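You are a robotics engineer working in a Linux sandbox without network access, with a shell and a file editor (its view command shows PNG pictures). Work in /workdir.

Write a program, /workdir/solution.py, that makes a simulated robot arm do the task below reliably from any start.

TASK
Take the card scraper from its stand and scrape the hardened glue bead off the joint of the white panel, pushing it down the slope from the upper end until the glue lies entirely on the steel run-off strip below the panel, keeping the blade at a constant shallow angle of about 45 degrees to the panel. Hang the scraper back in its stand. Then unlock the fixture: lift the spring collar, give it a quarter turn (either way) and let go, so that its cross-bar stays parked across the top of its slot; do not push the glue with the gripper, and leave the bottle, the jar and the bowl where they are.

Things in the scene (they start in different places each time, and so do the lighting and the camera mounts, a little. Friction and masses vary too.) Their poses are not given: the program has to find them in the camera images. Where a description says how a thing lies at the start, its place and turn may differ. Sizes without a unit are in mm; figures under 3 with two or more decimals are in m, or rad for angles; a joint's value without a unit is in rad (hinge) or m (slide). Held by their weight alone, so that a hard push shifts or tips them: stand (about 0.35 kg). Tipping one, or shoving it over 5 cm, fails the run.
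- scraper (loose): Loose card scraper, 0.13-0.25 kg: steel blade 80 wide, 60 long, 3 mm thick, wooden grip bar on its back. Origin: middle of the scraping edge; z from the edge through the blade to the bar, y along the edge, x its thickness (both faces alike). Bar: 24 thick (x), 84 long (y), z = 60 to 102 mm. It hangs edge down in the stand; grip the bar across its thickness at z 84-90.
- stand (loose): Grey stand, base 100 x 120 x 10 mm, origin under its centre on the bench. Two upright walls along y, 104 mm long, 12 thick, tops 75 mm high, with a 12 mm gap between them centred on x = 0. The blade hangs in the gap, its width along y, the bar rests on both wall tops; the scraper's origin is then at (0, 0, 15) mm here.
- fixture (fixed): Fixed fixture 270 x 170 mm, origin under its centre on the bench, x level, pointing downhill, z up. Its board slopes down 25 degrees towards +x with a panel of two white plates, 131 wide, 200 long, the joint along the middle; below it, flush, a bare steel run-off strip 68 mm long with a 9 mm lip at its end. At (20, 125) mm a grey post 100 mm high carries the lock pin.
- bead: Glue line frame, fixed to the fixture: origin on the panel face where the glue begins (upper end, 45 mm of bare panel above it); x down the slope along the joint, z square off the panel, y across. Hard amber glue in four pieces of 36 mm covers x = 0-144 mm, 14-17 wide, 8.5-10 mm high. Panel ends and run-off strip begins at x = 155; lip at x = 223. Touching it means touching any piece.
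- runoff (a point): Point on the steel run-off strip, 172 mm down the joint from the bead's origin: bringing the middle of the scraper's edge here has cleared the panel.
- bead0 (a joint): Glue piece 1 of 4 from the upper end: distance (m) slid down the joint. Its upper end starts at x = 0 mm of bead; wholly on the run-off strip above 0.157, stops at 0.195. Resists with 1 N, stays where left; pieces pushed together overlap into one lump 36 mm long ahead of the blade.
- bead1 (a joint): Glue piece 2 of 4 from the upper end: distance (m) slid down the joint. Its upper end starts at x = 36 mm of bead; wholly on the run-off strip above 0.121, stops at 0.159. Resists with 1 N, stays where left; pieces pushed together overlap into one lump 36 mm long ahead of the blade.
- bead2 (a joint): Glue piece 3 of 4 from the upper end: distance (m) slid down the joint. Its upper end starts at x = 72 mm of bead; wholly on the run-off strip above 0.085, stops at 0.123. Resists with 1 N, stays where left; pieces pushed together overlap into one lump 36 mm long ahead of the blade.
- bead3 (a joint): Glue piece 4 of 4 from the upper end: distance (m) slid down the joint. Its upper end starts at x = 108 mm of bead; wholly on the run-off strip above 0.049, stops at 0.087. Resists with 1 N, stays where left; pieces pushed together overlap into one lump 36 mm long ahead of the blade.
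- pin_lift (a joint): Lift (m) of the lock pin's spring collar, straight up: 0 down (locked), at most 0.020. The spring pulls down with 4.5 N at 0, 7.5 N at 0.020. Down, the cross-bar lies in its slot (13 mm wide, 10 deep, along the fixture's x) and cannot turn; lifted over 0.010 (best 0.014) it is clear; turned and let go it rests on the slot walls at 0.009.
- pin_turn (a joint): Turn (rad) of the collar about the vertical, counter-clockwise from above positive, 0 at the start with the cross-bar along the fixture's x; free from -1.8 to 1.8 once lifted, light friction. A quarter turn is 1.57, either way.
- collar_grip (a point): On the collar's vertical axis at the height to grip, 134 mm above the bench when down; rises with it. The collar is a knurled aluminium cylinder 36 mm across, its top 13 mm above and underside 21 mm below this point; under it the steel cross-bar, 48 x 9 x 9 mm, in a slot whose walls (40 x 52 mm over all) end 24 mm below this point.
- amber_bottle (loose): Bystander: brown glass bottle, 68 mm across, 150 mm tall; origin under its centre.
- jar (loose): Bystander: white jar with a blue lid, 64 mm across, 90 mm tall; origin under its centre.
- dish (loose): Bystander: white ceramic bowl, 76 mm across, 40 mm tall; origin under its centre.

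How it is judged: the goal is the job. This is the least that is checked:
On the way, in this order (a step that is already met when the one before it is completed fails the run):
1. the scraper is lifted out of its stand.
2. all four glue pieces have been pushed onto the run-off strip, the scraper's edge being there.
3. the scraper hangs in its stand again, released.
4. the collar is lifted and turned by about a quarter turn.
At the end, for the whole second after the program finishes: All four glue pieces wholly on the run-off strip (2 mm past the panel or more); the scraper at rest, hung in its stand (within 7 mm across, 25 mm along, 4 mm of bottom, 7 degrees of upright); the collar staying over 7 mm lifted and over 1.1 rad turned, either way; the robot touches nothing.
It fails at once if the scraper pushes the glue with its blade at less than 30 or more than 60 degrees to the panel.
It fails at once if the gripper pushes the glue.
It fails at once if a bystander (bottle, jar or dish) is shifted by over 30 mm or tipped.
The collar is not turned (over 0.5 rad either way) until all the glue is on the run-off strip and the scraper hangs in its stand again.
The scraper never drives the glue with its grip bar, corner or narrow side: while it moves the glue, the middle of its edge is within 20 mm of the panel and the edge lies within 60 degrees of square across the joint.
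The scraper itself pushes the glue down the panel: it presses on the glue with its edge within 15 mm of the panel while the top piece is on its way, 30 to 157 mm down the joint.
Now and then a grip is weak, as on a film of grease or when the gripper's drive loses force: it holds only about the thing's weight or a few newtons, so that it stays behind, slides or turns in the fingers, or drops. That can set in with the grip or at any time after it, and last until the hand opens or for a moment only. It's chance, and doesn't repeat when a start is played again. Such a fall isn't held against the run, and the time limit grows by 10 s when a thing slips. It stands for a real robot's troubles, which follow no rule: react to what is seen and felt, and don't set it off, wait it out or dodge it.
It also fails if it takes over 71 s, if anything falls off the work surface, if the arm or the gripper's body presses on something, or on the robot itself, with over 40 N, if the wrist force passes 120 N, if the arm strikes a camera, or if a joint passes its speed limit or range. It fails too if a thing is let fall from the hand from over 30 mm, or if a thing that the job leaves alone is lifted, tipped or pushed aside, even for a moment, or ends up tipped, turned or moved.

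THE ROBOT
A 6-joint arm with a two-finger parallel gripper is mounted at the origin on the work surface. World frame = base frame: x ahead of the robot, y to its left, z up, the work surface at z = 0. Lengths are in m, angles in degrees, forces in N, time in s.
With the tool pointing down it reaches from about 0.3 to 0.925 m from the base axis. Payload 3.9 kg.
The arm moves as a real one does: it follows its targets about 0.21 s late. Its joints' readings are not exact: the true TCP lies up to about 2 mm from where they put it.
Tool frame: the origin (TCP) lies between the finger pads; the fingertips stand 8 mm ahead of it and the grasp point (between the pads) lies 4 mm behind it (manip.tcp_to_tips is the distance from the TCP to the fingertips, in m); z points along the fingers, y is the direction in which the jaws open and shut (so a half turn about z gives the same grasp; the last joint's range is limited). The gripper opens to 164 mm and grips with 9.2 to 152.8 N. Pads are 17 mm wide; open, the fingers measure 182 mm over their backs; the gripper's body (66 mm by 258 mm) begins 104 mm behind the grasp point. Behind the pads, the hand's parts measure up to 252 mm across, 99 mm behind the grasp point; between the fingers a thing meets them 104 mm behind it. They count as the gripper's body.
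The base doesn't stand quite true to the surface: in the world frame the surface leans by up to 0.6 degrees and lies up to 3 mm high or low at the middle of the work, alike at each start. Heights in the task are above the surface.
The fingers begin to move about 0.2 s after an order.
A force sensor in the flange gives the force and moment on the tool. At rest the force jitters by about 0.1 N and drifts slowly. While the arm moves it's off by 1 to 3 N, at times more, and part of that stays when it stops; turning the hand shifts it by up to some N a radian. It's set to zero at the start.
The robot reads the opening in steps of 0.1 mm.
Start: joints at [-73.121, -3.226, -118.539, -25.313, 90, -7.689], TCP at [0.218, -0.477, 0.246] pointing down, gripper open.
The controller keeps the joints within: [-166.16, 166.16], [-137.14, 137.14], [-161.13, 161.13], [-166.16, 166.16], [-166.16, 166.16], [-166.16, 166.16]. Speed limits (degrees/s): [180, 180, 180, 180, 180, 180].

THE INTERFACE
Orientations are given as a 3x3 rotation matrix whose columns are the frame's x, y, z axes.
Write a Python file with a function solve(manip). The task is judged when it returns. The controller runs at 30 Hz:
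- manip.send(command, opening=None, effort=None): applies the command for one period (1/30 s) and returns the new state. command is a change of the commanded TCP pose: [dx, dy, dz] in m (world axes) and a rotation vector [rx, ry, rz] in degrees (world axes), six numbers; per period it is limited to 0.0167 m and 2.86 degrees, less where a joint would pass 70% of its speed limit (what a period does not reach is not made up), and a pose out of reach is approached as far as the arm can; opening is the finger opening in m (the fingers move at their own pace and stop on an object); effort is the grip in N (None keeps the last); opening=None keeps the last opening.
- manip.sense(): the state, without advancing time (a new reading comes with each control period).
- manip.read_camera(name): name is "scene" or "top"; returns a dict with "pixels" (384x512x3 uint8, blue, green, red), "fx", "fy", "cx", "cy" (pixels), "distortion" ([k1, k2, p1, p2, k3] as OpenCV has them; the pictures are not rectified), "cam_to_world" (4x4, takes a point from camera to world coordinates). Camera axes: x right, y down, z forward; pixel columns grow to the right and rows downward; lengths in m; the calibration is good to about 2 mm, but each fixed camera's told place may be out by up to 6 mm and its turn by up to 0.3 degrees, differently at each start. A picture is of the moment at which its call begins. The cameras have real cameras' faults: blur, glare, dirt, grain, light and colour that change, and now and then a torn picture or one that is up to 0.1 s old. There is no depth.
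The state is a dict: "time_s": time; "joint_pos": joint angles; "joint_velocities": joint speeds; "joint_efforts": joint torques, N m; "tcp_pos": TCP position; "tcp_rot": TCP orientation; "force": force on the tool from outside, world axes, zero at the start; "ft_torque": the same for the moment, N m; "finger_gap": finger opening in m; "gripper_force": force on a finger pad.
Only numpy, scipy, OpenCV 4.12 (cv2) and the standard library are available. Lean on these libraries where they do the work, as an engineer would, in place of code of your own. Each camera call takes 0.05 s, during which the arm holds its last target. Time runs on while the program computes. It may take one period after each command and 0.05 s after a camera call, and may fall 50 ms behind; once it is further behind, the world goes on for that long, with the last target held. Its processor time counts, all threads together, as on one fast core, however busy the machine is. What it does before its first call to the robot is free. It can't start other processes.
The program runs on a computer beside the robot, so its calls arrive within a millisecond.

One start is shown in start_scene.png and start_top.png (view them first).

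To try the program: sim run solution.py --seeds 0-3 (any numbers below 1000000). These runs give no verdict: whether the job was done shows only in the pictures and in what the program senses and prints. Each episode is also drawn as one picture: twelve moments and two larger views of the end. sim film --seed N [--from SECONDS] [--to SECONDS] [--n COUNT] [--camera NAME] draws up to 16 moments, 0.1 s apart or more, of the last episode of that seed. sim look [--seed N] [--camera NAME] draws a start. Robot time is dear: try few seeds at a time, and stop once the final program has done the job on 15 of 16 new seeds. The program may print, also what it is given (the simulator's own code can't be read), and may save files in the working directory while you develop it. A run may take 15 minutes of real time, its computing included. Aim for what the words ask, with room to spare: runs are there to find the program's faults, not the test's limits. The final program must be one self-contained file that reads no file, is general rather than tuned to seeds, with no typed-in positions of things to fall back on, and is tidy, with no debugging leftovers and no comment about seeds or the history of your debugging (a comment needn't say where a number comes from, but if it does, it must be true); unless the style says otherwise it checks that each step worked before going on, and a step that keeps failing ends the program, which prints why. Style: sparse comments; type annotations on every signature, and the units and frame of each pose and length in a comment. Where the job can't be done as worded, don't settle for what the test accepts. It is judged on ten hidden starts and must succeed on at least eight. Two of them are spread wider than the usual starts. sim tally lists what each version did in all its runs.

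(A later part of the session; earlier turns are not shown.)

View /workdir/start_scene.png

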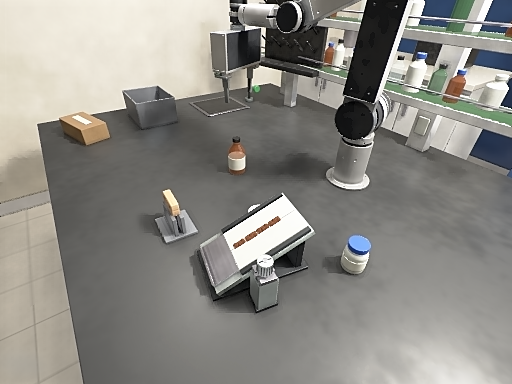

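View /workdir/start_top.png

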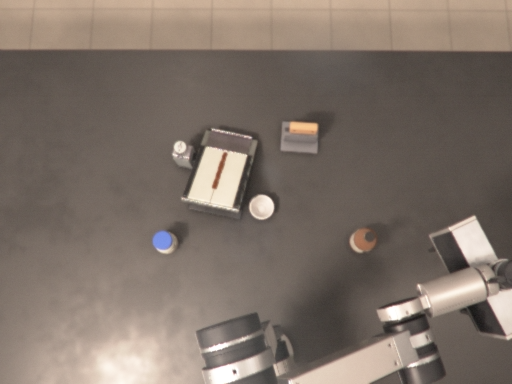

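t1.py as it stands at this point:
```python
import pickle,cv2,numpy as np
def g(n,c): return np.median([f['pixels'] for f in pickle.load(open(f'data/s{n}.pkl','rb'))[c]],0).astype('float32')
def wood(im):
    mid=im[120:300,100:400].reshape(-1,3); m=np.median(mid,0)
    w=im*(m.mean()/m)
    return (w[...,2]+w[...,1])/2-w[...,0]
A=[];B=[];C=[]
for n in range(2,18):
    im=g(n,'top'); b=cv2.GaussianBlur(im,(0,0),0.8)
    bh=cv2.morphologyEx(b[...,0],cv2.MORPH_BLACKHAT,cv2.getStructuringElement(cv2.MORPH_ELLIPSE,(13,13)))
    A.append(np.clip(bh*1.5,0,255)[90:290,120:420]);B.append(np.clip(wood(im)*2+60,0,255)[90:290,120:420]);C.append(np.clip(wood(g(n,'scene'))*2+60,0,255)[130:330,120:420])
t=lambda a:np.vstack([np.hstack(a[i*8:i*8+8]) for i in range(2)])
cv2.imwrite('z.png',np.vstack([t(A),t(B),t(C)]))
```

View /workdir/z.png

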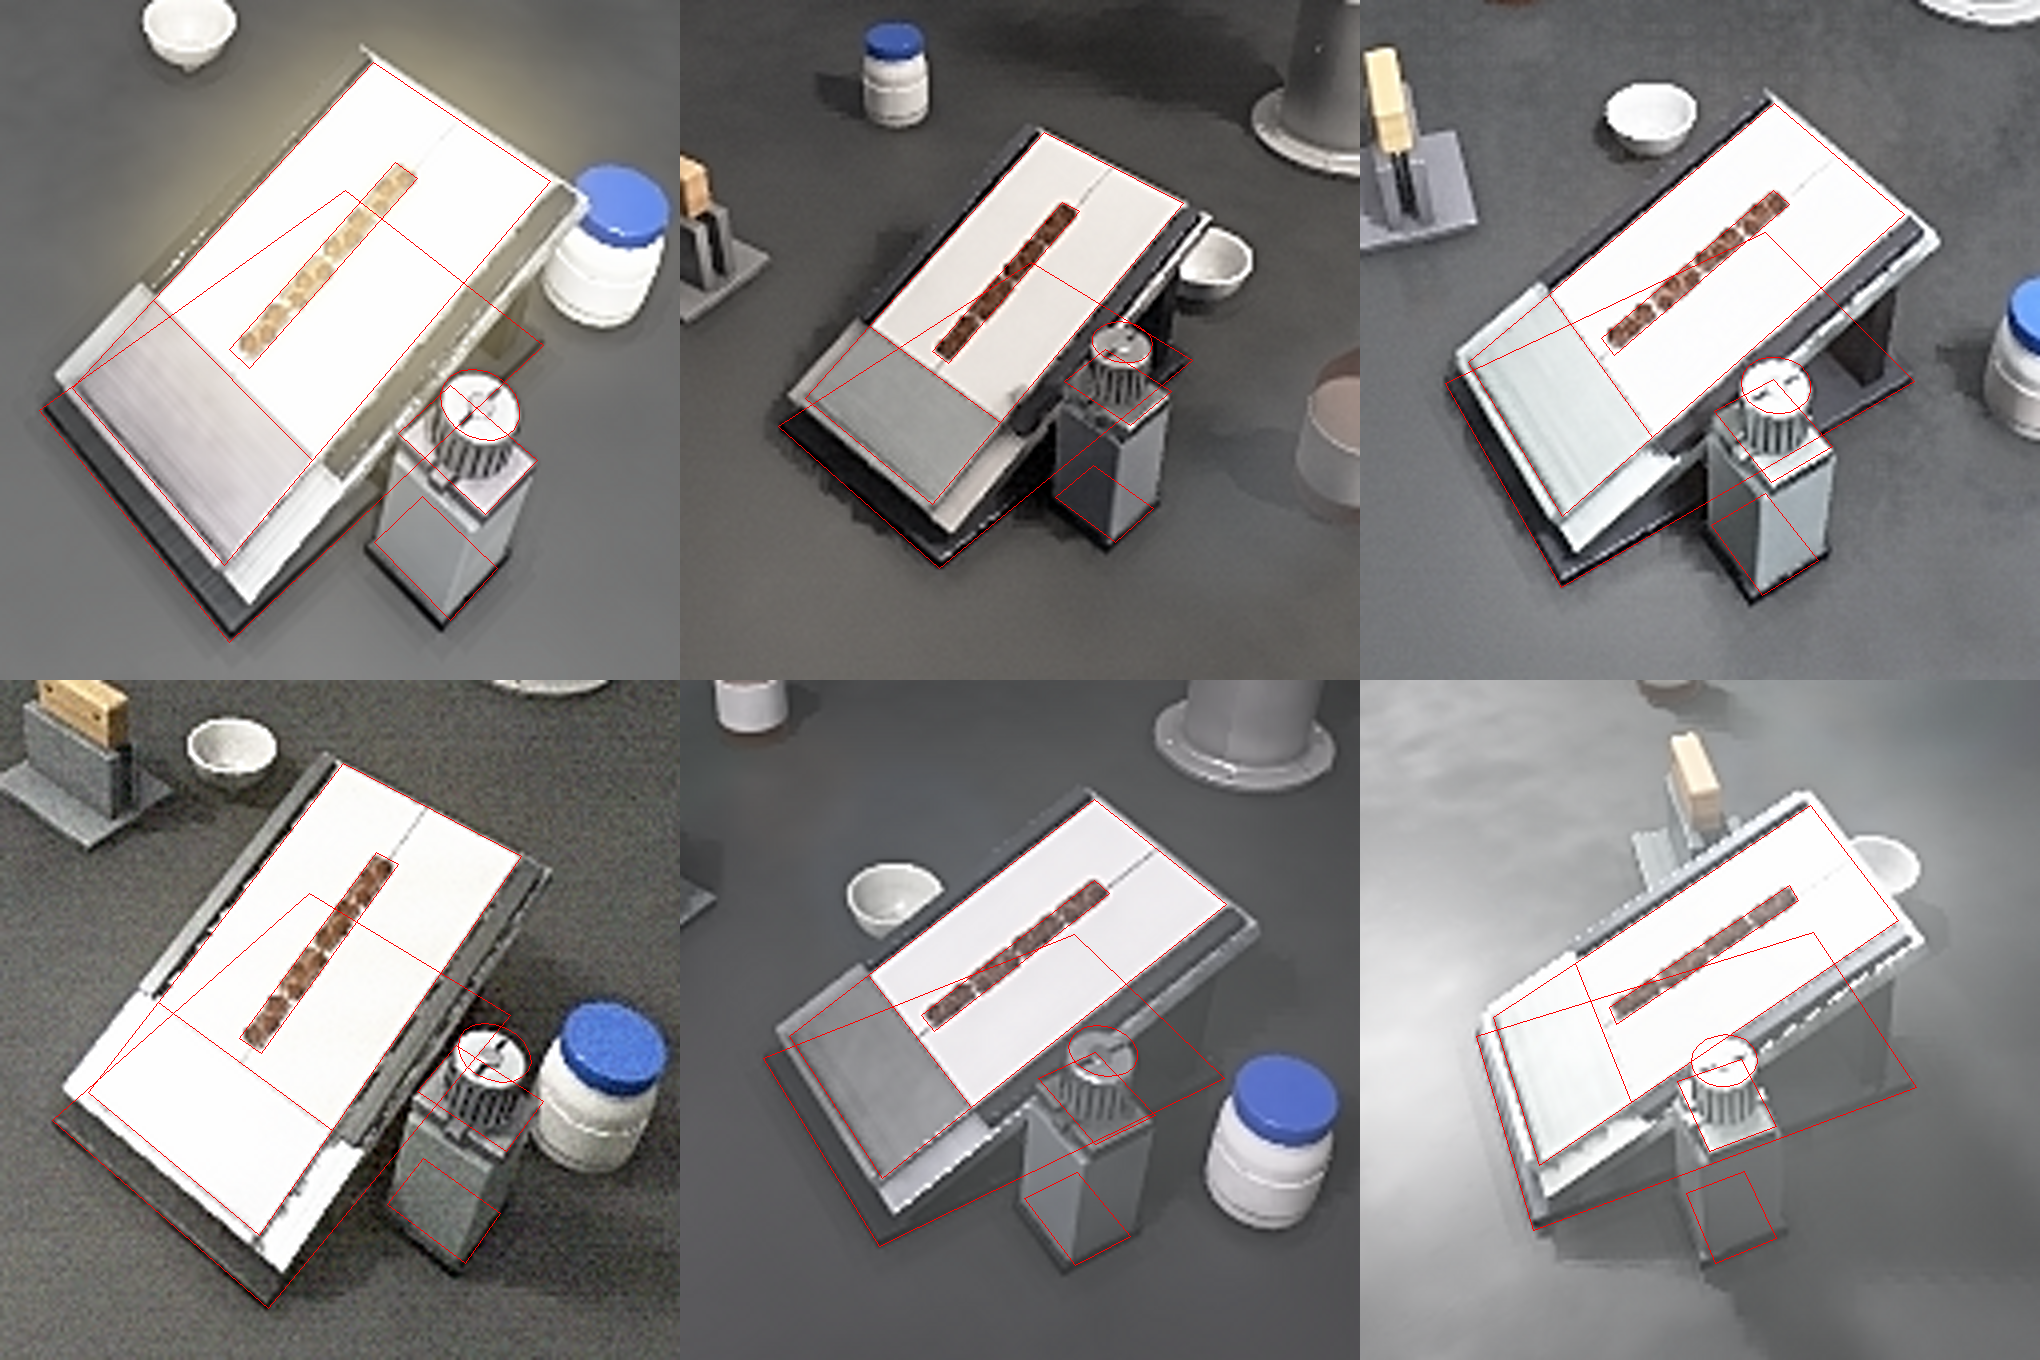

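```bash
cd /workdir; cat > p_head.py <<'E'
"""Scrape the glue bead off the sloped panel, hang the scraper up, unlock the fixture.

Lengths are in m, angles in degrees, forces in N and times in s. A pose is a 4x4
matrix; it is in the world frame unless a comment names another frame.
"""
from __future__ import annotations

from typing import Any, Callable, Sequence

import cv2
import numpy as np
from scipy import ndimage, optimize
from scipy.spatial.transform import Rotation

Array = np.ndarray
Vector = Sequence[float] | Array


class Failure(Exception):
    """A step did not work and the job cannot go on."""


def pose(xyz: Vector = (0, 0, 0), rot: Array | None = None) -> Array:
    out = np.eye(4)
    out[:3, 3] = xyz
    if rot is not None:
        out[:3, :3] = rot
    return out


def turn(axis: str, degrees: float) -> Array:
    return pose(rot=Rotation.from_euler(axis, degrees, degrees=True).as_matrix())


def apply(frame: Array, points: Vector) -> Array:
    """Points (m, in `frame`) in the frame's parent; `frame` may be a stack of poses."""
    points = np.asarray(points, float)
    if frame.ndim == 2:
        return points @ frame[:3, :3].T + frame[:3, 3]
    return points @ frame[:, :3, :3].transpose(0, 2, 1) + frame[:, None, :3, 3]


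def heading(frame: Array) -> float:
    return float(np.degrees(np.arctan2(frame[1, 0], frame[0, 0])))


def difference(goal: Array, start: Array) -> Array:
    """Shift (m) and rotation vector (degrees) from start to goal, in their parent's axes."""
    spin = Rotation.from_matrix(goal[:3, :3] @ start[:3, :3].T).as_rotvec(degrees=True)
    return np.r_[goal[:3, 3] - start[:3, 3], spin]


def displaced(start: Array, change: Array) -> Array:
    """The inverse of `difference`."""
    spin = Rotation.from_rotvec(change[3:], degrees=True).as_matrix()
    return pose(start[:3, 3] + change[:3], spin @ start[:3, :3])


BEAD = pose((-0.080, 0, 0.128)) @ turn("y", 25)  # fixture frame, measured in pictures
COLLAR = np.array([0.020, 0.125, 0.134])  # grip point, fixture frame
COLLAR_WIDTH = 0.036
HUNG = pose((0, 0, 0.015))  # the hanging scraper, stand frame
BAR_CENTRE = np.array([0, 0, 0.081])  # scraper frame
BAR_SIZE = np.array([0.024, 0.084, 0.042])  # along the scraper's axes

E
cat > p_vis.py <<'E'

# ---------------------------------------------------------------- perception

class View:
    """The median of a few pictures from one camera, with its calibration."""

    def __init__(self, shots: list[dict[str, Any]]) -> None:
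        shot = shots[0]
        self.frame = np.asarray(shot["cam_to_world"], float)
        self.matrix = np.array([[shot["fx"], 0, shot["cx"]], [0, shot["fy"], shot["cy"]], [0, 0, 1]])
        self.distortion = np.asarray(shot["distortion"], float)
        stack = np.sort(np.stack([s["pixels"] for s in shots]), axis=0)
        trim = (len(shots) + 1) // 4
        image = stack[trim:len(shots) - trim].mean(axis=0, dtype=np.float32)
        bench = np.median(image[128::4, 96:-96:4].reshape(-1, 3), axis=0)
        blue, green, red = cv2.split(image * (bench.mean() / bench))
        self.blue = cv2.GaussianBlur(blue, (0, 0), 0.8)
        self.yellow = cv2.GaussianBlur(0.6 * red + 0.4 * green - blue, (0, 0), 0.8)
        self.wood = self.yellow + 0.15 * self.blue

    def project(self, points: Array) -> Array:
        """Pixels of world points (m)."""
        local = (points - self.frame[:3, 3]) @ self.frame[:3, :3]
        xy = local[..., :2] / local[..., 2:]
        r2 = xy[..., :1] ** 2 + xy[..., 1:] ** 2
        xy = xy * (1 + r2 * (self.distortion[0] + r2 * self.distortion[1]))
        return xy * np.diag(self.matrix)[:2] + self.matrix[:2, 2]

    def sample(self, image: Array, points: Array) -> Array:
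        """Values of one of this view's images at world points (m)."""
        return sample(image, self.project(points))


def sample(image: Array, pixels: Array) -> Array:
    grid = pixels.astype(np.float32).reshape(len(pixels), -1, 2)
    values = cv2.remap(image, grid, None, cv2.INTER_LINEAR, borderMode=cv2.BORDER_REPLICATE)
    return values.reshape(pixels.shape[:-1])


CELL = 0.004  # m per cell of a plan view
PLAN = np.stack(np.meshgrid(np.arange(0.2, 0.92, CELL), np.arange(-0.56, 0.56, CELL), indexing="ij"), -1)  # world x, y


def find_strips(view: View, image: Array, height: float, length: float, width: float, count: int) -> list[Array]:
    """Poses, best first, of bright level strips at a world height; x lies along each strip."""
    plan = view.sample(image, np.dstack([PLAN, np.full(PLAN.shape[:2], height)]))
    reach = int(length / 2 / CELL) + 6
    dx, dy = np.mgrid[-reach:reach + 1, -reach:reach + 1] * CELL
    angles = np.arange(-90, 90, 10)
    responses = []
    for angle in np.radians(angles):
        along = np.abs(dx * np.cos(angle) + dy * np.sin(angle)) < length / 2
        across = dy * np.cos(angle) - dx * np.sin(angle)
        bands = [(along & (np.abs(across - offset) < width / 2)).astype(np.float32)
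                 for offset in (0, width + CELL, -width - CELL)]
        middle, left, right = (cv2.filter2D(plan, -1, band / band.sum()) for band in bands)
        responses.append(middle - np.maximum(left, right))
    best = np.max(responses, axis=0)
    peaks = np.argwhere(best == ndimage.maximum_filter(best, 15))
    peaks = sorted(peaks, key=lambda cell: -best[tuple(cell)])[:count]
    return [pose((*PLAN[i, j], height)) @ turn("z", angles[np.argmax([r[i, j] for r in responses])])
            for i, j in peaks]


def fit(score: Callable[[Array], Array], guess: Array, reach: Vector, rounds: int = 22) -> tuple[Array, float]:
    """The best-scoring pose near `guess`, and its score.

    `reach` bounds the search: x, y, z (m) and rotation vector (degrees) in the guess's own frame.
    """
    reach = np.asarray(reach, float)
    free = np.flatnonzero(reach)

    def poses(values: Array) -> Array:
        change = np.zeros((values.shape[1], 6))
        change[:, free] = values.T * reach[free]
        out = np.tile(np.eye(4), (len(change), 1, 1))
        out[:, :3, :3] = Rotation.from_rotvec(change[:, 3:], degrees=True).as_matrix()
        out[:, :3, 3] = change[:, :3]
        return guess @ out

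    result = optimize.differential_evolution(
        lambda values: -score(poses(values)), [(-1, 1)] * len(free), maxiter=rounds, popsize=20, tol=0,
        mutation=(0.4, 0.8), recombination=0.9, polish=False, vectorized=True, updating="deferred", rng=0)
    return poses(result.x[:, None])[0], float(-result.fun)


def panel_probes() -> Array:
    """Pairs of points (m, fixture frame) astride the panel's and the glue's outlines, light side first."""
    pairs = [((0.152, y, 0), (0.158, y, 0)) for y in np.linspace(-0.055, 0.055, 14)]
    pairs += [((-0.002, y, 0.004), (0.004, y, 0.004)) for y in np.linspace(-0.004, 0.004, 6)]
    pairs += [((0.146, y, 0.004), (0.140, y, 0.004)) for y in np.linspace(-0.004, 0.004, 6)]
    for side in (1, -1):
        pairs += [((x, side * 0.062, 0.001), (x, side * 0.069, 0.001)) for x in np.linspace(-0.04, 0.15, 16)]
        pairs += [((x, side * 0.011, 0.004), (x, side * 0.004, 0.004)) for x in np.linspace(0.005, 0.14, 12)]
    return apply(BEAD, np.reshape(pairs, (-1, 3)))


PANEL_PROBES = panel_probes()


def panel_score(view: View, fixtures: Array) -> Array:
    values = view.sample(view.blue, apply(fixtures, PANEL_PROBES))
    return (values[:, 0::2] - values[:, 1::2]).mean(axis=1)


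def box_edges() -> tuple[Array, Array]:
    """End points of a unit cube's edges, and the normals of the two faces that meet at each."""
    axes = np.eye(3)
    faces = np.array([(a * axes[i - 1], b * axes[i - 2]) for i in range(3) for a in (1, -1) for b in (1, -1)])
    along = np.cross(faces[:, 0], faces[:, 1])
    return (faces.sum(axis=1)[:, None] + along[:, None] * [[-1], [1]]) / 2, faces


BOX_ENDS, BOX_FACES = box_edges()


def bar_score(view: View, scrapers: Array) -> Array:
    """Mean step in wood colour across the outline of the grip bar, for each scraper pose."""
    ends = BOX_ENDS * BAR_SIZE + BAR_CENTRE
    eye = np.einsum("nij,ni->nj", scrapers[:, :3, :3], view.frame[:3, 3] - scrapers[:, :3, 3])
    facing = np.einsum("efk,nek->nef", BOX_FACES, eye[:, None] - ends[:, 0]) > 0
    pixels = view.project(apply(scrapers, ends.reshape(-1, 3))).reshape(-1, 12, 2, 2)
    start, span = pixels[:, :, 0], pixels[:, :, 1] - pixels[:, :, 0]
    length = np.linalg.norm(span, axis=-1) + 1e-6
    outward = span[..., ::-1] * [1, -1] / length[..., None]
    outward *= np.sign(((start - pixels.mean(axis=(1, 2))[:, None]) * outward).sum(axis=-1, keepdims=True))
    spots = start[:, :, None] + span[:, :, None] * np.linspace(0.08, 0.92, 6)[:, None]
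    step = sample(view.wood, spots - 1.2 * outward[:, :, None]) - sample(view.wood, spots + 1.2 * outward[:, :, None])
    weight = length * (facing[..., 0] != facing[..., 1])
    return (step.mean(axis=-1) * weight).sum(axis=1) / weight.sum(axis=1)


def blend(first: Array, second: Array, shift: float, spin: float) -> Array:
    """The pose that lies the given shares of the way from `first` to `second`."""
    return displaced(first, difference(second, first) * np.repeat([shift, spin], 3))


def find_fixture(top: View, scene: View) -> Array:
    """Pose of the fixture, found by the dark glue line on its white panel."""
    lines = cv2.morphologyEx(top.blue, cv2.MORPH_BLACKHAT, cv2.getStructuringElement(cv2.MORPH_ELLIPSE, (13, 13)))
    middle = apply(BEAD, (0.072, 0, 0.004))
    fits = [fit(lambda poses: panel_score(top, poses), strip @ turn("z", flip) @ pose(-middle),
                (0.015, 0.008, 0, 0, 0, 14))
            for strip in find_strips(top, lines + top.yellow, middle[2], 0.120, 0.014, 2) for flip in (0, 180)]
    from_top, top_score = max(fits, key=lambda found: found[1])
    from_scene, scene_score = fit(lambda poses: panel_score(scene, poses), from_top, (0.025, 0.025, 0, 0, 0, 3), 35)
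    DBG.append((from_top, from_scene, top_score, scene_score, sorted(round(f[1]) for f in fits)))
    return blend(from_top, from_scene, 0.55, 0.5)


def find_hung(top: View, scene: View) -> Array:
    fits = [fit(lambda poses: bar_score(top, poses), strip @ turn("z", 90) @ pose((0, 0, -0.09)),
                (0.010, 0.012, 0, 0, 0, 12))
            for strip in find_strips(top, top.yellow, 0.105, 0.080, 0.024, 3)]
    from_top, top_score = max(fits, key=lambda found: found[1])
    from_scene, scene_score = fit(lambda poses: bar_score(scene, poses), from_top, (0.025, 0.025, 0, 0, 0, 6), 30)
    DBG.append((from_top, from_scene, top_score, scene_score, sorted(round(f[1]) for f in fits)))
    return blend(from_top, from_scene, 0.55, 0.5)
DBG=[]
E
cat > t4.py <<'E'
exec(open('p_head.py').read()+open('p_vis.py').read())
import pickle,time
np.set_printoptions(precision=1,suppress=True,linewidth=200)
cv2.setNumThreads(1)
rows=[]
for n in range(18):
    d=pickle.load(open(f'data/s{n}.pkl','rb')); t0=time.process_time()
    t,s=View(d['top']),View(d['scene']); t1=time.process_time()
    F=find_fixture(t,s); t2=time.process_time(); S=find_hung(t,s); t3=time.process_time()
    o=f'{n:2d} {t1-t0:.2f} {t2-t1:.2f} {t3-t2:.2f}'
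    for a,b,c,e,l in DBG[-2:]:
        df=difference(b,a); o+=f' | {a[:2,3]*1e3} {heading(a):.1f} d={df[:2]*1e3} {df[5]:.1f} sc {c:.0f} {e:.0f} {l}'
    print(o)
    ims=[]
    for v,P in zip((t,s),DBG[-1][:2]):
        c=v.project(apply(P,(0,0,.06))).astype(int)-30;k=5
        raw=d['top' if v is t else 'scene'][0]['pixels']
        im=cv2.resize(raw[c[1]:c[1]+60,c[0]:c[0]+60],None,fx=k,fy=k,interpolation=cv2.INTER_CUBIC)
        for e in list(BOX_ENDS*BAR_SIZE+BAR_CENTRE)+list(BOX_ENDS*[.1,.12,0]+[0,0,-.005]): cv2.polylines(im,[((v.project(apply(P,e))-c+.5)*k-.5).round().astype(np.int32)],False,(255,0,0),1)
        ims.append(im)
    rows.append(np.hstack(ims))
cv2.imwrite('z.png',np.vstack([np.hstack(rows[i*3:i*3+3]) for i in range(6)]))
E
python3 t4.py
```

View /workdir/z.png

```text
 0 0.13 0.77 0.65 | [572.9 281.6] 14.3 d=[ 7.5 -8.5] 0.0 sc 86 121 [27, 36, 53, 86] | [504.4 -25.1] -3.9 d=[12.5 -2.1] -2.3 sc 36 26 [5, 8, 36]
 1 0.09 0.64 0.45 | [ 512.8 -128. ] -15.8 d=[-12.   -6.5] 0.9 sc 81 78 [27, 32, 55, 81] | [627.6 246.5] 10.8 d=[-9.8 -4.7] -0.6 sc 34 18 [3, 6, 34]
 2 0.11 0.58 0.57 | [ 589.8 -157.9] -13.2 d=[-7.9 11. ] 0.3 sc 83 90 [3, 6, 50, 83] | [510. 282.] 158.1 d=[-6.1  3.3] 0.1 sc 32 22 [3, 5, 32]
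 3 0.09 0.52 0.50 | [575.1 271.2] 2.6 d=[-0.4  6.3] 0.1 sc 77 80 [9, 13, 56, 77] | [ 620.4 -219.4] 163.7 d=[0.6 6.6] 0.8 sc 32 38 [6, 13, 32]
 4 0.09 0.63 0.52 | [ 595.1 -205.6] -13.7 d=[ 3.7 -2.3] 0.9 sc 68 75 [18, 31, 41, 68] | [532.6 106. ] 164.3 d=[3.2 1.9] 0.4 sc 28 25 [4, 8, 28]
 5 0.09 0.53 0.47 | [517.   97.8] -7.4 d=[ 1.  -1.9] 1.0 sc 84 112 [29, 35, 52, 84] | [ 652.4 -275.7] 158.9 d=[ 7.5 -4. ] 2.3 sc 39 30 [1, 7, 39]
 6 0.09 0.52 0.46 | [570.7 -88.6] -3.8 d=[3.7 0.9] -0.4 sc 70 84 [31, 39, 49, 70] | [581.6 196.1] 172.7 d=[6.4 3.9] -0.8 sc 33 15 [6, 9, 33]
 7 0.09 0.55 0.50 | [477.6 161.3] -8.9 d=[-4.1  2.8] 0.0 sc 65 101 [13, 18, 49, 65] | [ 601.4 -158.4] 15.1 d=[-3.4  5.4] -2.8 sc 29 30 [8, 9, 29]
 8 0.10 0.54 0.50 | [ 515.3 -241.6] 9.1 d=[0.5 0.5] 0.0 sc 65 73 [17, 17, 45, 65] | [620.  151.5] 173.7 d=[6.4 6.7] 2.5 sc 33 13 [3, 7, 33]
 9 0.09 0.57 0.50 | [514.1  92.8] 8.5 d=[-11.5   1.2] 0.3 sc 85 119 [32, 32, 55, 85] | [ 642.8 -184.9] 19.5 d=[-9.4  7.5] -3.5 sc 21 27 [4, 14, 21]
10 0.09 0.74 0.66 | [ 553.  -268.9] -11.7 d=[1.4 2.5] 0.0 sc 91 81 [29, 40, 57, 91] | [505.6 250.3] 15.3 d=[1.3 3.8] -2.2 sc 32 20 [5, 8, 32]
11 0.10 0.58 0.62 | [ 511.6 -272.7] -15.0 d=[ 3.9 -3.2] 0.4 sc 58 73 [11, 12, 39, 58] | [620. 106.] 163.6 d=[7.7 1.7] -1.2 sc 22 29 [7, 9, 22]
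12 0.11 0.78 0.56 | [622.   93.4] -10.1 d=[-0.8 -0.4] -0.7 sc 95 61 [19, 19, 59, 95] | [510.1 -84.7] 162.9 d=[2.6 3.7] -3.4 sc 28 15 [5, 8, 28]
13 0.10 0.45 0.60 | [578.9 190.2] -7.7 d=[-11.3  -2.7] -0.2 sc 70 99 [6, 6, 47, 70] | [ 625.5 -101.8] 157.4 d=[-9.7 -2.1] 0.9 sc 28 38 [0, 4, 28]
14 0.12 0.75 0.59 | [533.6 244.1] 11.6 d=[ 1.5 -2.4] -0.0 sc 72 118 [2, 3, 55, 72] | [493.7 -68.4] 11.6 d=[3.6 3.2] -5.1 sc 25 27 [2, 6, 25]
15 0.09 0.61 0.44 | [ 563.8 -232.4] -14.6 d=[-1.1  2.4] -0.7 sc 88 67 [46, 47, 65, 88] | [509.6 236. ] 171.3 d=[4. 1.] -0.5 sc 27 22 [2, 8, 27]
16 0.15 0.64 0.44 | [598.8 114.2] -5.1 d=[ 6.2 15.1] -0.2 sc 96 97 [21, 27, 65, 96] | [ 490.9 -131.4] 16.3 d=[12.7 22.5] -0.7 sc 32 16 [6, 8, 32]
17 0.08 0.71 0.65 | [ 483.  -225.6] -4.3 d=[11.7 -7.5] 0.1 sc 80 78 [10, 13, 54, 80] | [624.5 137.3] 4.7 d=[12.2 -5.7] -1.0 sc 33 16 [3, 5, 33]
```

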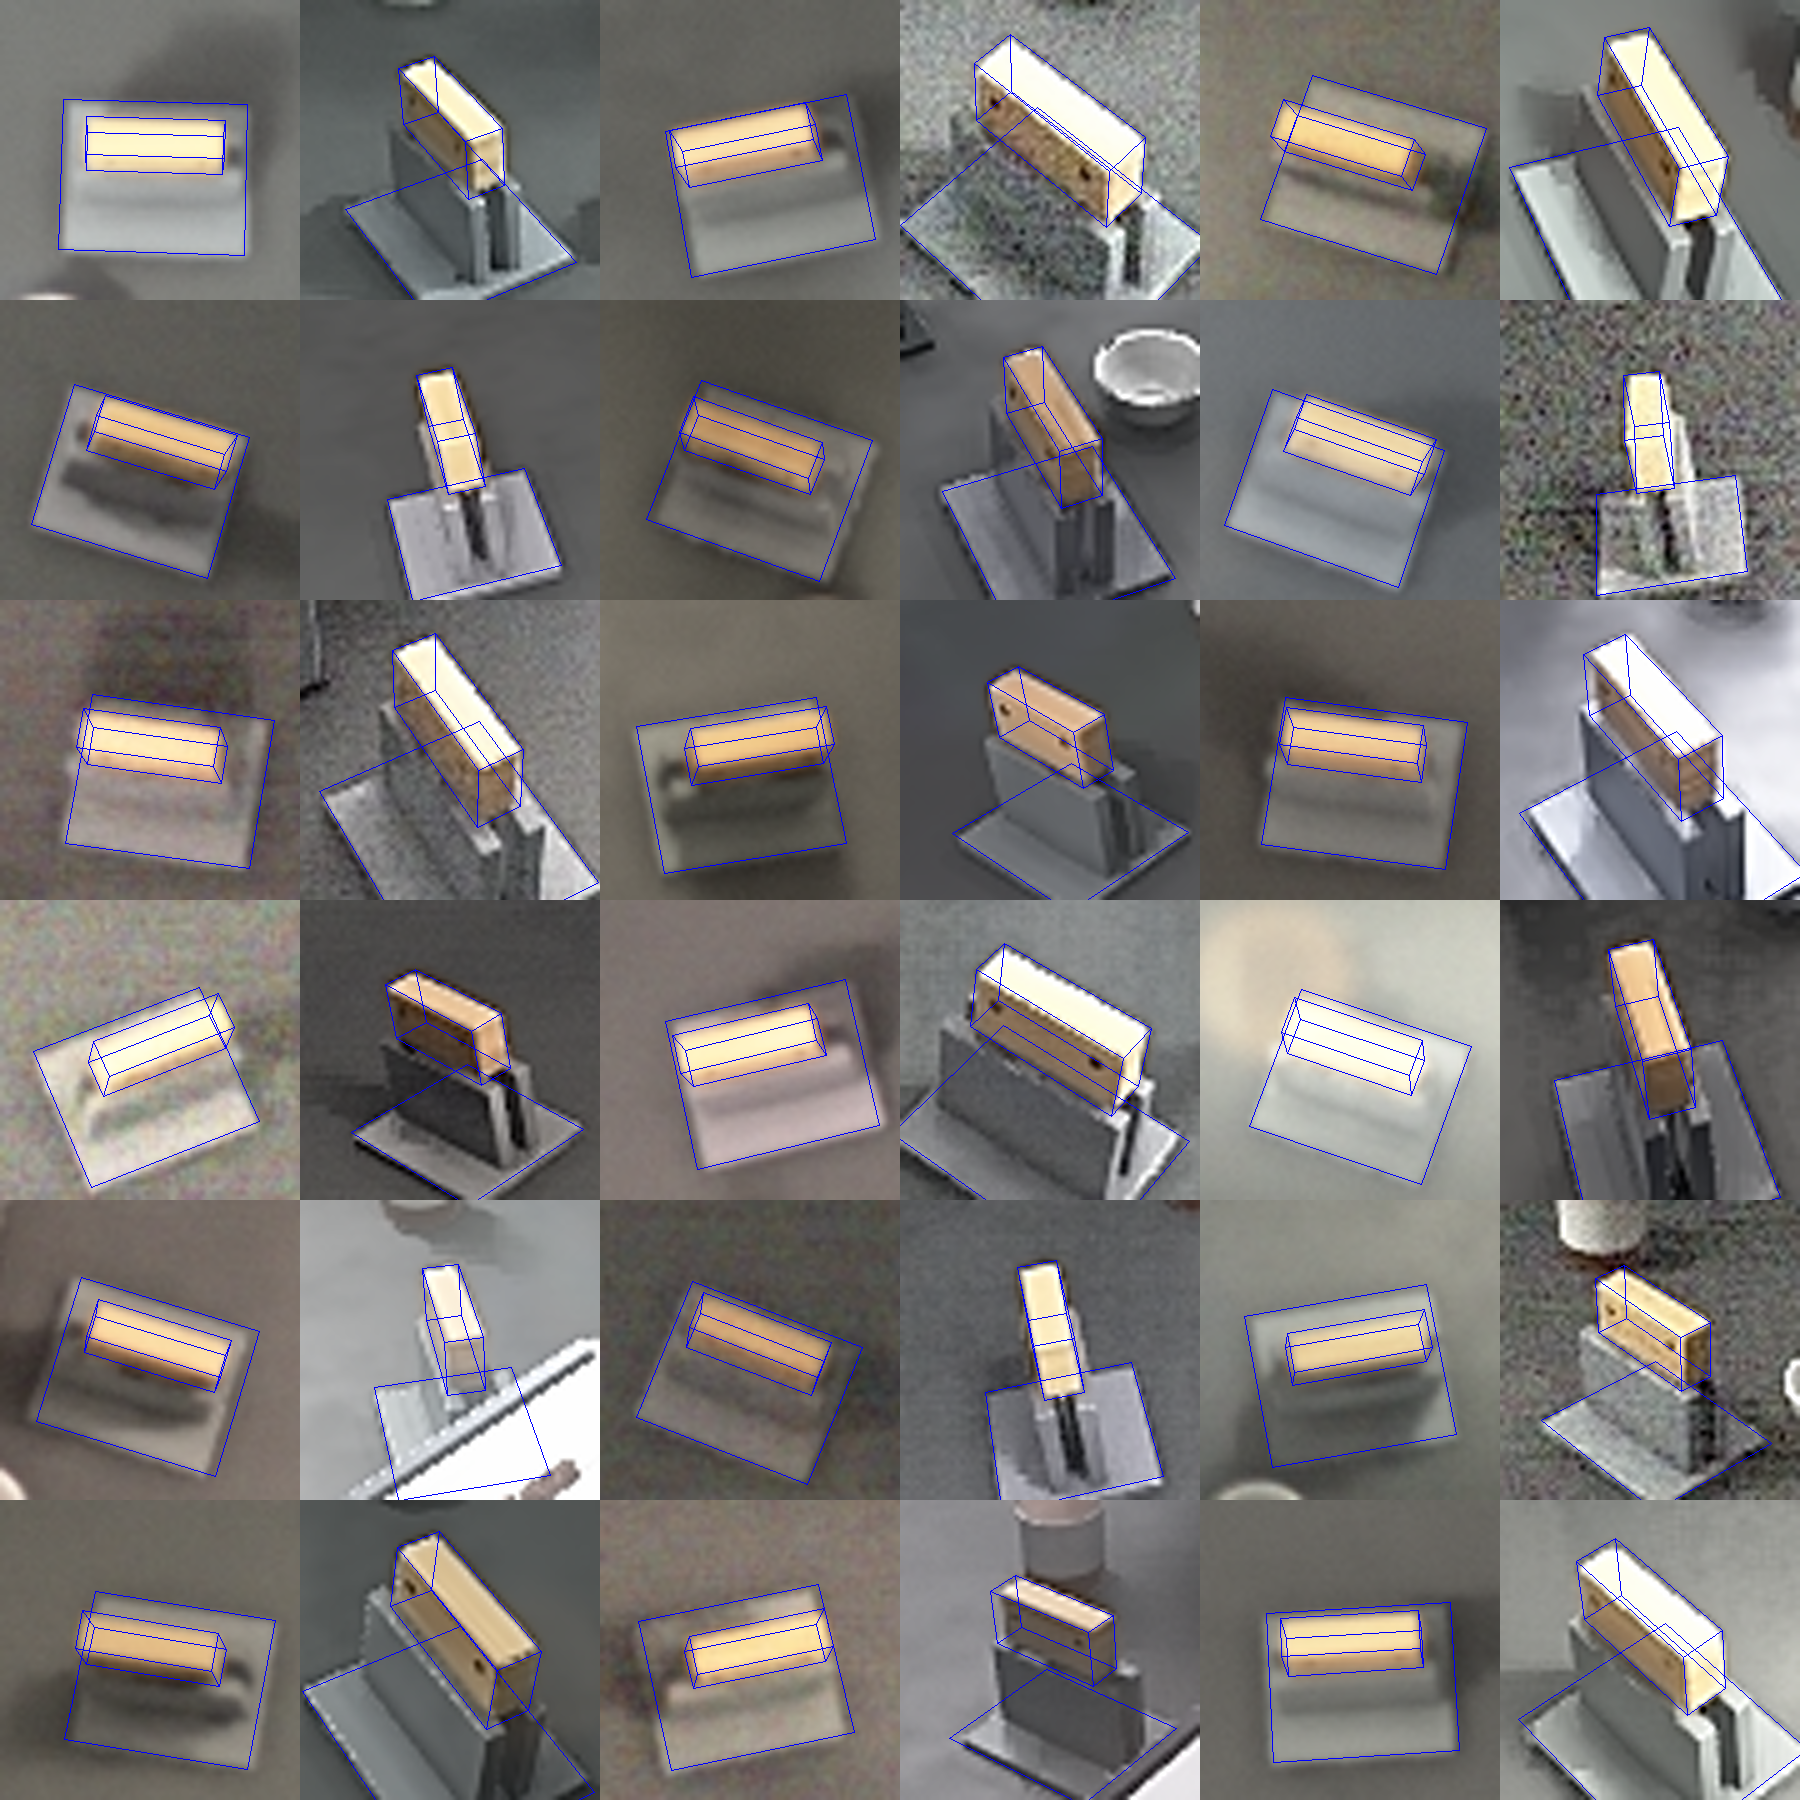

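```bash
cd /workdir; mkdir -p logs; cat > p_log.py <<'E'

import pickle as _pk, os as _os
class _Rec:
    def __init__(s,m): s.m=m; s.log=[]; s.shots=[]; s.marks=[]; s.tcp_to_tips=m.tcp_to_tips; s.force_open=None
    def send(s,c,opening=None,effort=None):
        if s.force_open: opening,effort=s.force_open(s.m.sense(),opening,effort)
        st=s.m.send(c,opening,effort); s.log.append(dict(st,cmd=np.array(c),opening=opening)); return st
    def sense(s): return s.m.sense()
    def read_camera(s,n):
        st=s.m.sense(); r=s.m.read_camera(n); s.shots.append((n,st,r)); return r
_solve=solve
def solve(manip):
    r=_Rec(manip)
    if 'inject' in globals(): inject(r)
    try: _solve(r)
    finally:
        fn='/workdir/logs/r%03d.pkl'%len(_os.listdir('/workdir/logs'))
        if r.shots: fn=fn[:-4]+'_%d.pkl'%(r.shots[0][2]['cam_to_world'][0,3]*1e5)
        _pk.dump((r.log,r.shots),open(fn,'wb')); print(fn, 'end', manip.sense()['time_s'])
E
cat > p_exp.py <<'E'
DT=1/30
GRIP = pose((0,0,0.083), np.array([[0,-1,0],[-1,0,0],[0,0,-1.]]))
class Arm:
    def __init__(s,m):
        s.m=m; s.state=m.sense(); s.target=s.tcp.copy(); s.opening=None; s.effort=None
    @property
    def tcp(s): return pose(s.state['tcp_pos'],s.state['tcp_rot'])
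    def step(s,goal=None):
        goal=s.target if goal is None else goal
        s.state=s.m.send(difference(goal,s.target),s.opening,s.effort); s.target=goal
    def wait(s,t):
        F=[]
        for _ in range(round(t/DT)): s.step(); F.append(s.state['force'])
        return np.mean(F,0)
    def move(s,goal,speed=0.35,spin=70):
        st=s.target; d=difference(goal,st); L=np.linalg.norm(d[:3])
        T=max(1.5*L/speed,1.5*np.linalg.norm(d[3:])/spin,np.sqrt(6*L/1.5),0.1); n=int(np.ceil(T/DT))
        for u in np.arange(1,n+1)/n: s.step(displaced(st,d*u*u*(3-2*u)))
    def look(s,c,n): return View([s.m.read_camera(c) for _ in range(n)])
def say(a,*x): print('%.2f'%a.state['time_s'],*x)
def centre(a,w,start,rate=0.02):
    f0=a.wait(0.3); y=a.target[:3,1]; a.effort=10
    while a.opening>w-0.006:
        a.opening-=rate*DT; a.step(); f=(a.state['force']-f0)@y
        if abs(f)>0.5:
            g=a.state['finger_gap']; off=-np.sign(f)*(g-w)/2*-1
            say(a,'contact',f,g,a.opening); a.opening=g+0.002
            a.move(pose(off*y)@a.target); a.wait(0.3); return off
    say(a,'no contact',a.state['finger_gap']); return 0
def solve(m):
    np.set_printoptions(precision=4,suppress=True)
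    a=Arm(m); t,s=a.look('top',5),a.look('scene',5); F=find_fixture(t,s); S=find_hung(t,s)
    if S[0,0]<0: S=S@turn('z',180)
    a.step(); say(a,'seen')
    G=S@GRIP; a.opening=0.06
    a.move(pose((0,0,0.11))@G); a.move(G); a.wait(0.5); say(a,'at grip',difference(a.tcp,a.target))
    centre(a,0.024,0.06); a.opening=0.015; a.wait(0.6); say(a,a.state['force'],a.state['finger_gap']);a.effort=60; a.wait(0.5); say(a,a.state['force'],a.state['finger_gap'],a.state['gripper_force'])
    G=a.target; a.look('scene',3); a.move(pose((0,0,0.17))@G); a.wait(0.5); say(a,'lifted',a.wait(0.2)); a.look('scene',3)
    B=F@BEAD; at=lambda x,z:B@pose((x,0,z))@turn('y',-45)@GRIP
    a.move(pose((0,0,0.04))@at(-0.02,0.018)); a.move(at(-0.02,0.018)); a.wait(0.4); f0=a.wait(0.2); a.look('scene',3);a.look('top',3); say(a,'hover',f0)
    z=0.018;n=B[:3,2]
    while (a.state['force']-f0)@n<2.5 and z>-0.015: z-=0.008*DT; a.step(at(-0.02,z))
    zc=apply(np.linalg.inv(B)@a.tcp@np.linalg.inv(GRIP),(0,0,0))[2]
    say(a,'touch',z,zc); z=zc-0.0003; a.move(at(-0.02,z)); say(a,(a.wait(0.6)-f0)@B[:3,:3]); 
    for x in np.arange(-0.02,0.172,0.04*DT):
        f=(a.state['force']-f0)@n; z+=np.clip((f-4)*0.0004,-0.003,0.01)*DT; a.step(at(x,z))
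    a.wait(0.5); say(a,'end',z); a.move(at(x-0.008,0.02)); a.wait(0.4); say(a,(a.wait(0.2)-f0)@B[:3,:3]); a.look('scene',3)
    u=a.target.copy(); u[2,3]=0.27; a.move(u); a.move(pose((0,0,0.17))@G); a.move(pose((0,0,0.075))@G); a.wait(.4);a.look('scene',3); a.look('top',3)
    a.move(pose((0,0,0.003))@G,0.08); a.move(G); a.wait(.4); say(a,a.state['force']); a.opening=0.06; a.wait(0.6); a.move(pose((0,0,0.11))@G)
    C=F@pose(COLLAR-[0,0,0.004]); C=C@pose(rot=GRIP[:3,:3]); C0=C@turn('z',-90); a.opening=0.07
    a.move(pose((0,0,0.08))@C0); a.move(C0); a.wait(0.4); centre(a,0.036,0.07); a.opening=0.07; a.wait(0.2)
    a.move(a.target@turn('z',90)); a.wait(0.4); centre(a,0.036,0.07); say(a,'collar off',a.target[:3,3]-C[:3,3]); a.opening=0.025; a.wait(0.6); a.effort=50; a.wait(0.4); say(a,a.state['force'],a.state['finger_gap'])
    a.move(pose((0,0,0.0145))@a.target,0.03); a.wait(0.4); say(a,'up',a.state['force']); a.move(a.target@turn('z',-90)); a.wait(.4); say(a,'turned',a.state['force'])
    a.move(pose((0,0,-0.0055))@a.target,0.03); a.wait(.4); say(a,'down',a.state['force']); a.opening=0.07; a.wait(0.6); a.move(pose((0,0,0.1))@a.target); a.wait(0.4); a.look('scene',3)
E
cat p_head.py p_vis.py p_exp.py p_log.py > exp.py; sim run exp.py --seeds 0
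```

```text
seed 0: ran (47.79 s, 0.33 s of it while the program computed)
  peaks (forces smoothed over 0.04 s; joint_speed as a share of its limit): {'wrist_N': 15.03, 'joint_speed': 0.51}
  printed:
    0.86 seen
    5.59 at grip [ 0.0004 -0.0003  0.0013 -0.0703 -0.0438 -0.0063]
    7.76 contact -0.8487619428516243 0.027346 0.022666666666666547
    8.76 [ 0.8802 -0.361  -0.5632] 0.023958
    9.26 [ 0.9351 -0.4297 -1.7742] 0.023716 60.000119805336
    10.94 lifted [ 1.2629 -0.2602 -2.0998]
    13.89 hover [ 3.3963 -2.0848 -0.9086]
    16.02 touch 0.003333333333333339 0.006190319114215949
    16.76 [0.2423 0.3907 5.2615]
    22.06 end 0.0047271063288592055
    22.93 [ 0.2302  0.3952 -0.4625]
    28.71 [ 1.6052 -0.1088 -2.1283]
    34.27 contact -2.026935909857541 0.041987000000000003 0.037333333333333274
    39.11 contact -3.4436373198285213 0.043318 0.03866666666666661
    39.54 collar off [0.0043 0.0019 0.    ]
    40.54 [ 5.465  -1.4652 -1.3857] 0.035453
    41.67 up [14.4557 -2.2514 -8.9143]
    44.01 turned [ 3.8443 -1.4812 -8.7409]
    44.71 down [-3.2377  0.029   0.4206]
    /workdir/logs/r000_17484.pkl end 46.4917
seed 0 drawn, picture: /workdir/pics/film_19_0.png
1 run
```

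View /workdir/pics/film_19_0.png

```bash
cd /workdir; python3 -c "import matplotlib; print(matplotlib.__version__)"; cat > plot.py <<'E'
import pickle,sys,glob,cv2,numpy as np
fn=sorted(glob.glob('logs/r%03d*'%int(sys.argv[1])))[0]
log,shots=pickle.load(open(fn,'rb'))
t=np.array([s['time_s'] for s in log]); lo,hi=(float(sys.argv[2]),float(sys.argv[3])) if len(sys.argv)>2 else (0,t[-1])
k=(t>=lo)&(t<=hi); g=lambda n:np.array([s[n] for s in log],float).reshape(len(t),-1)[k]
panels=[('force',g('force')),('torque',g('ft_torque')),('pos',g('tcp_pos')-g('tcp_pos')[0]*[1,1,0]),('gap',np.c_[g('finger_gap'),g('opening')].clip(0,.08)),('grip',g('gripper_force'))]
W,H=1800,290; im=np.full((H*len(panels),W,3),255,'uint8'); X=(t[k]-lo)/(hi-lo)*(W-80)+70
for i,(n,v) in enumerate(panels):
    a,b=np.nanmin(v),np.nanmax(v)+1e-6; Y=lambda u:i*H+H-20-(u-a)/(b-a)*(H-40)
    for u in np.linspace(a,b,7): cv2.line(im,(70,int(Y(u))),(W,int(Y(u))),(225,)*3); cv2.putText(im,'%.3f'%u,(0,int(Y(u))),0,.45,(0,0,0))
    for u in np.arange(np.ceil(lo),hi,max(1,round((hi-lo)/25))):
        x=int((u-lo)/(hi-lo)*(W-80)+70); cv2.line(im,(x,i*H),(x,i*H+H),(225,)*3); cv2.putText(im,'%g'%u,(x,i*H+H-4),0,.45,(0,0,0))
    for j in range(v.shape[1]): cv2.polylines(im,[np.c_[X,Y(np.nan_to_num(v[:,j]))].astype(np.int32)],False,[(0,0,255),(0,160,0),(255,0,0)][j],1,cv2.LINE_AA)
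    cv2.putText(im,n,(80,i*H+20),0,.6,(0,0,0))
cv2.imwrite('plot.png',im)
E
python3 plot.py 0
```

View /workdir/plot.png

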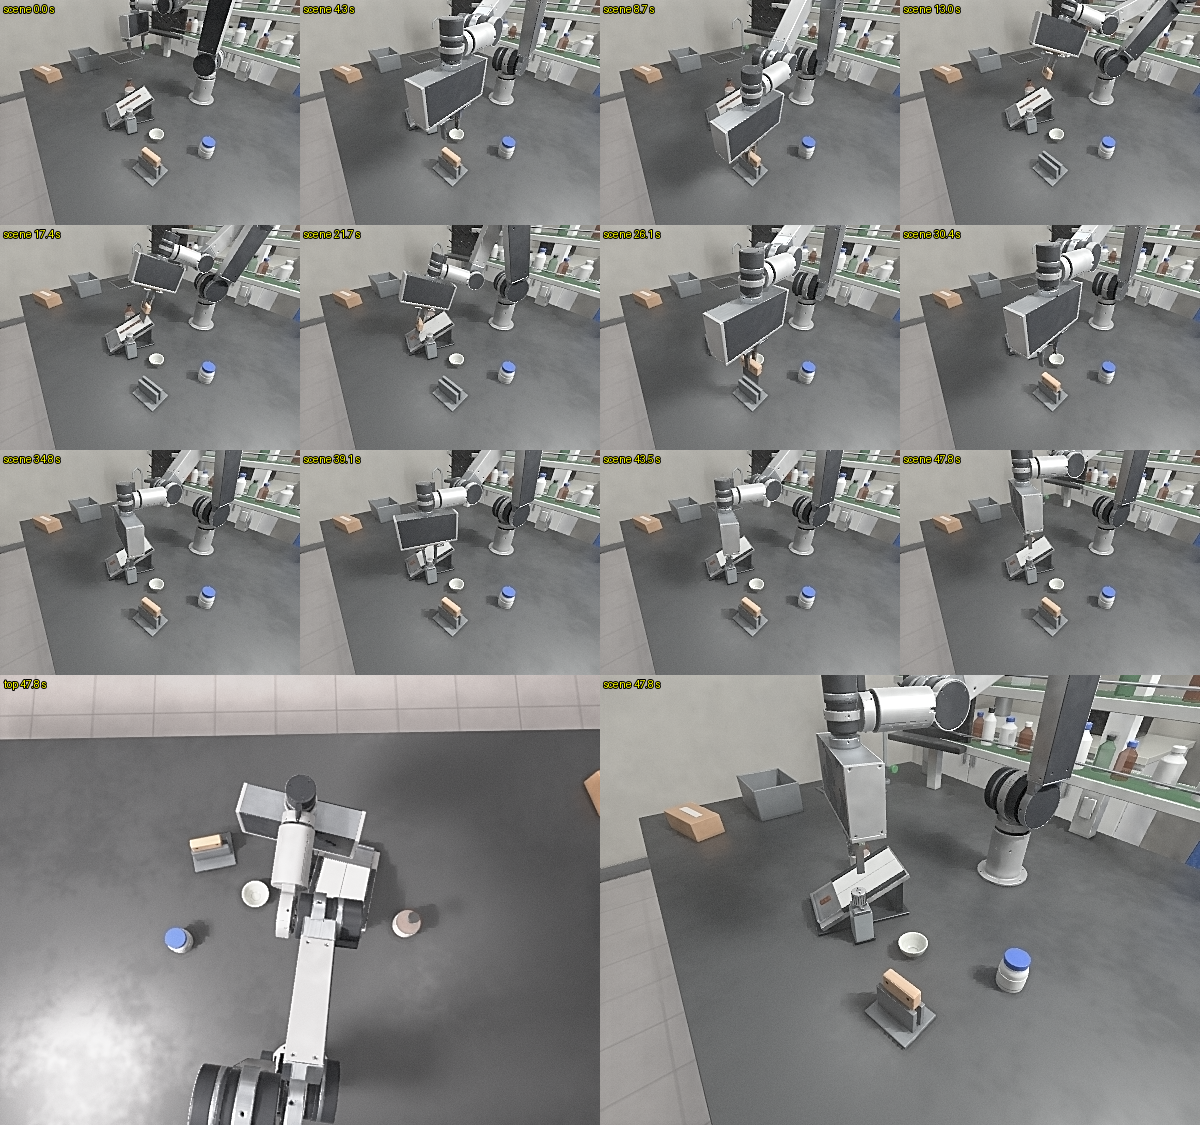

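```text
Traceback (most recent call last):
  File "<string>", line 1, in <module>
    import matplotlib; print(matplotlib.__version__)
    ^^^^^^^^^^^^^^^^^
ModuleNotFoundError: No module named 'matplotlib'
```

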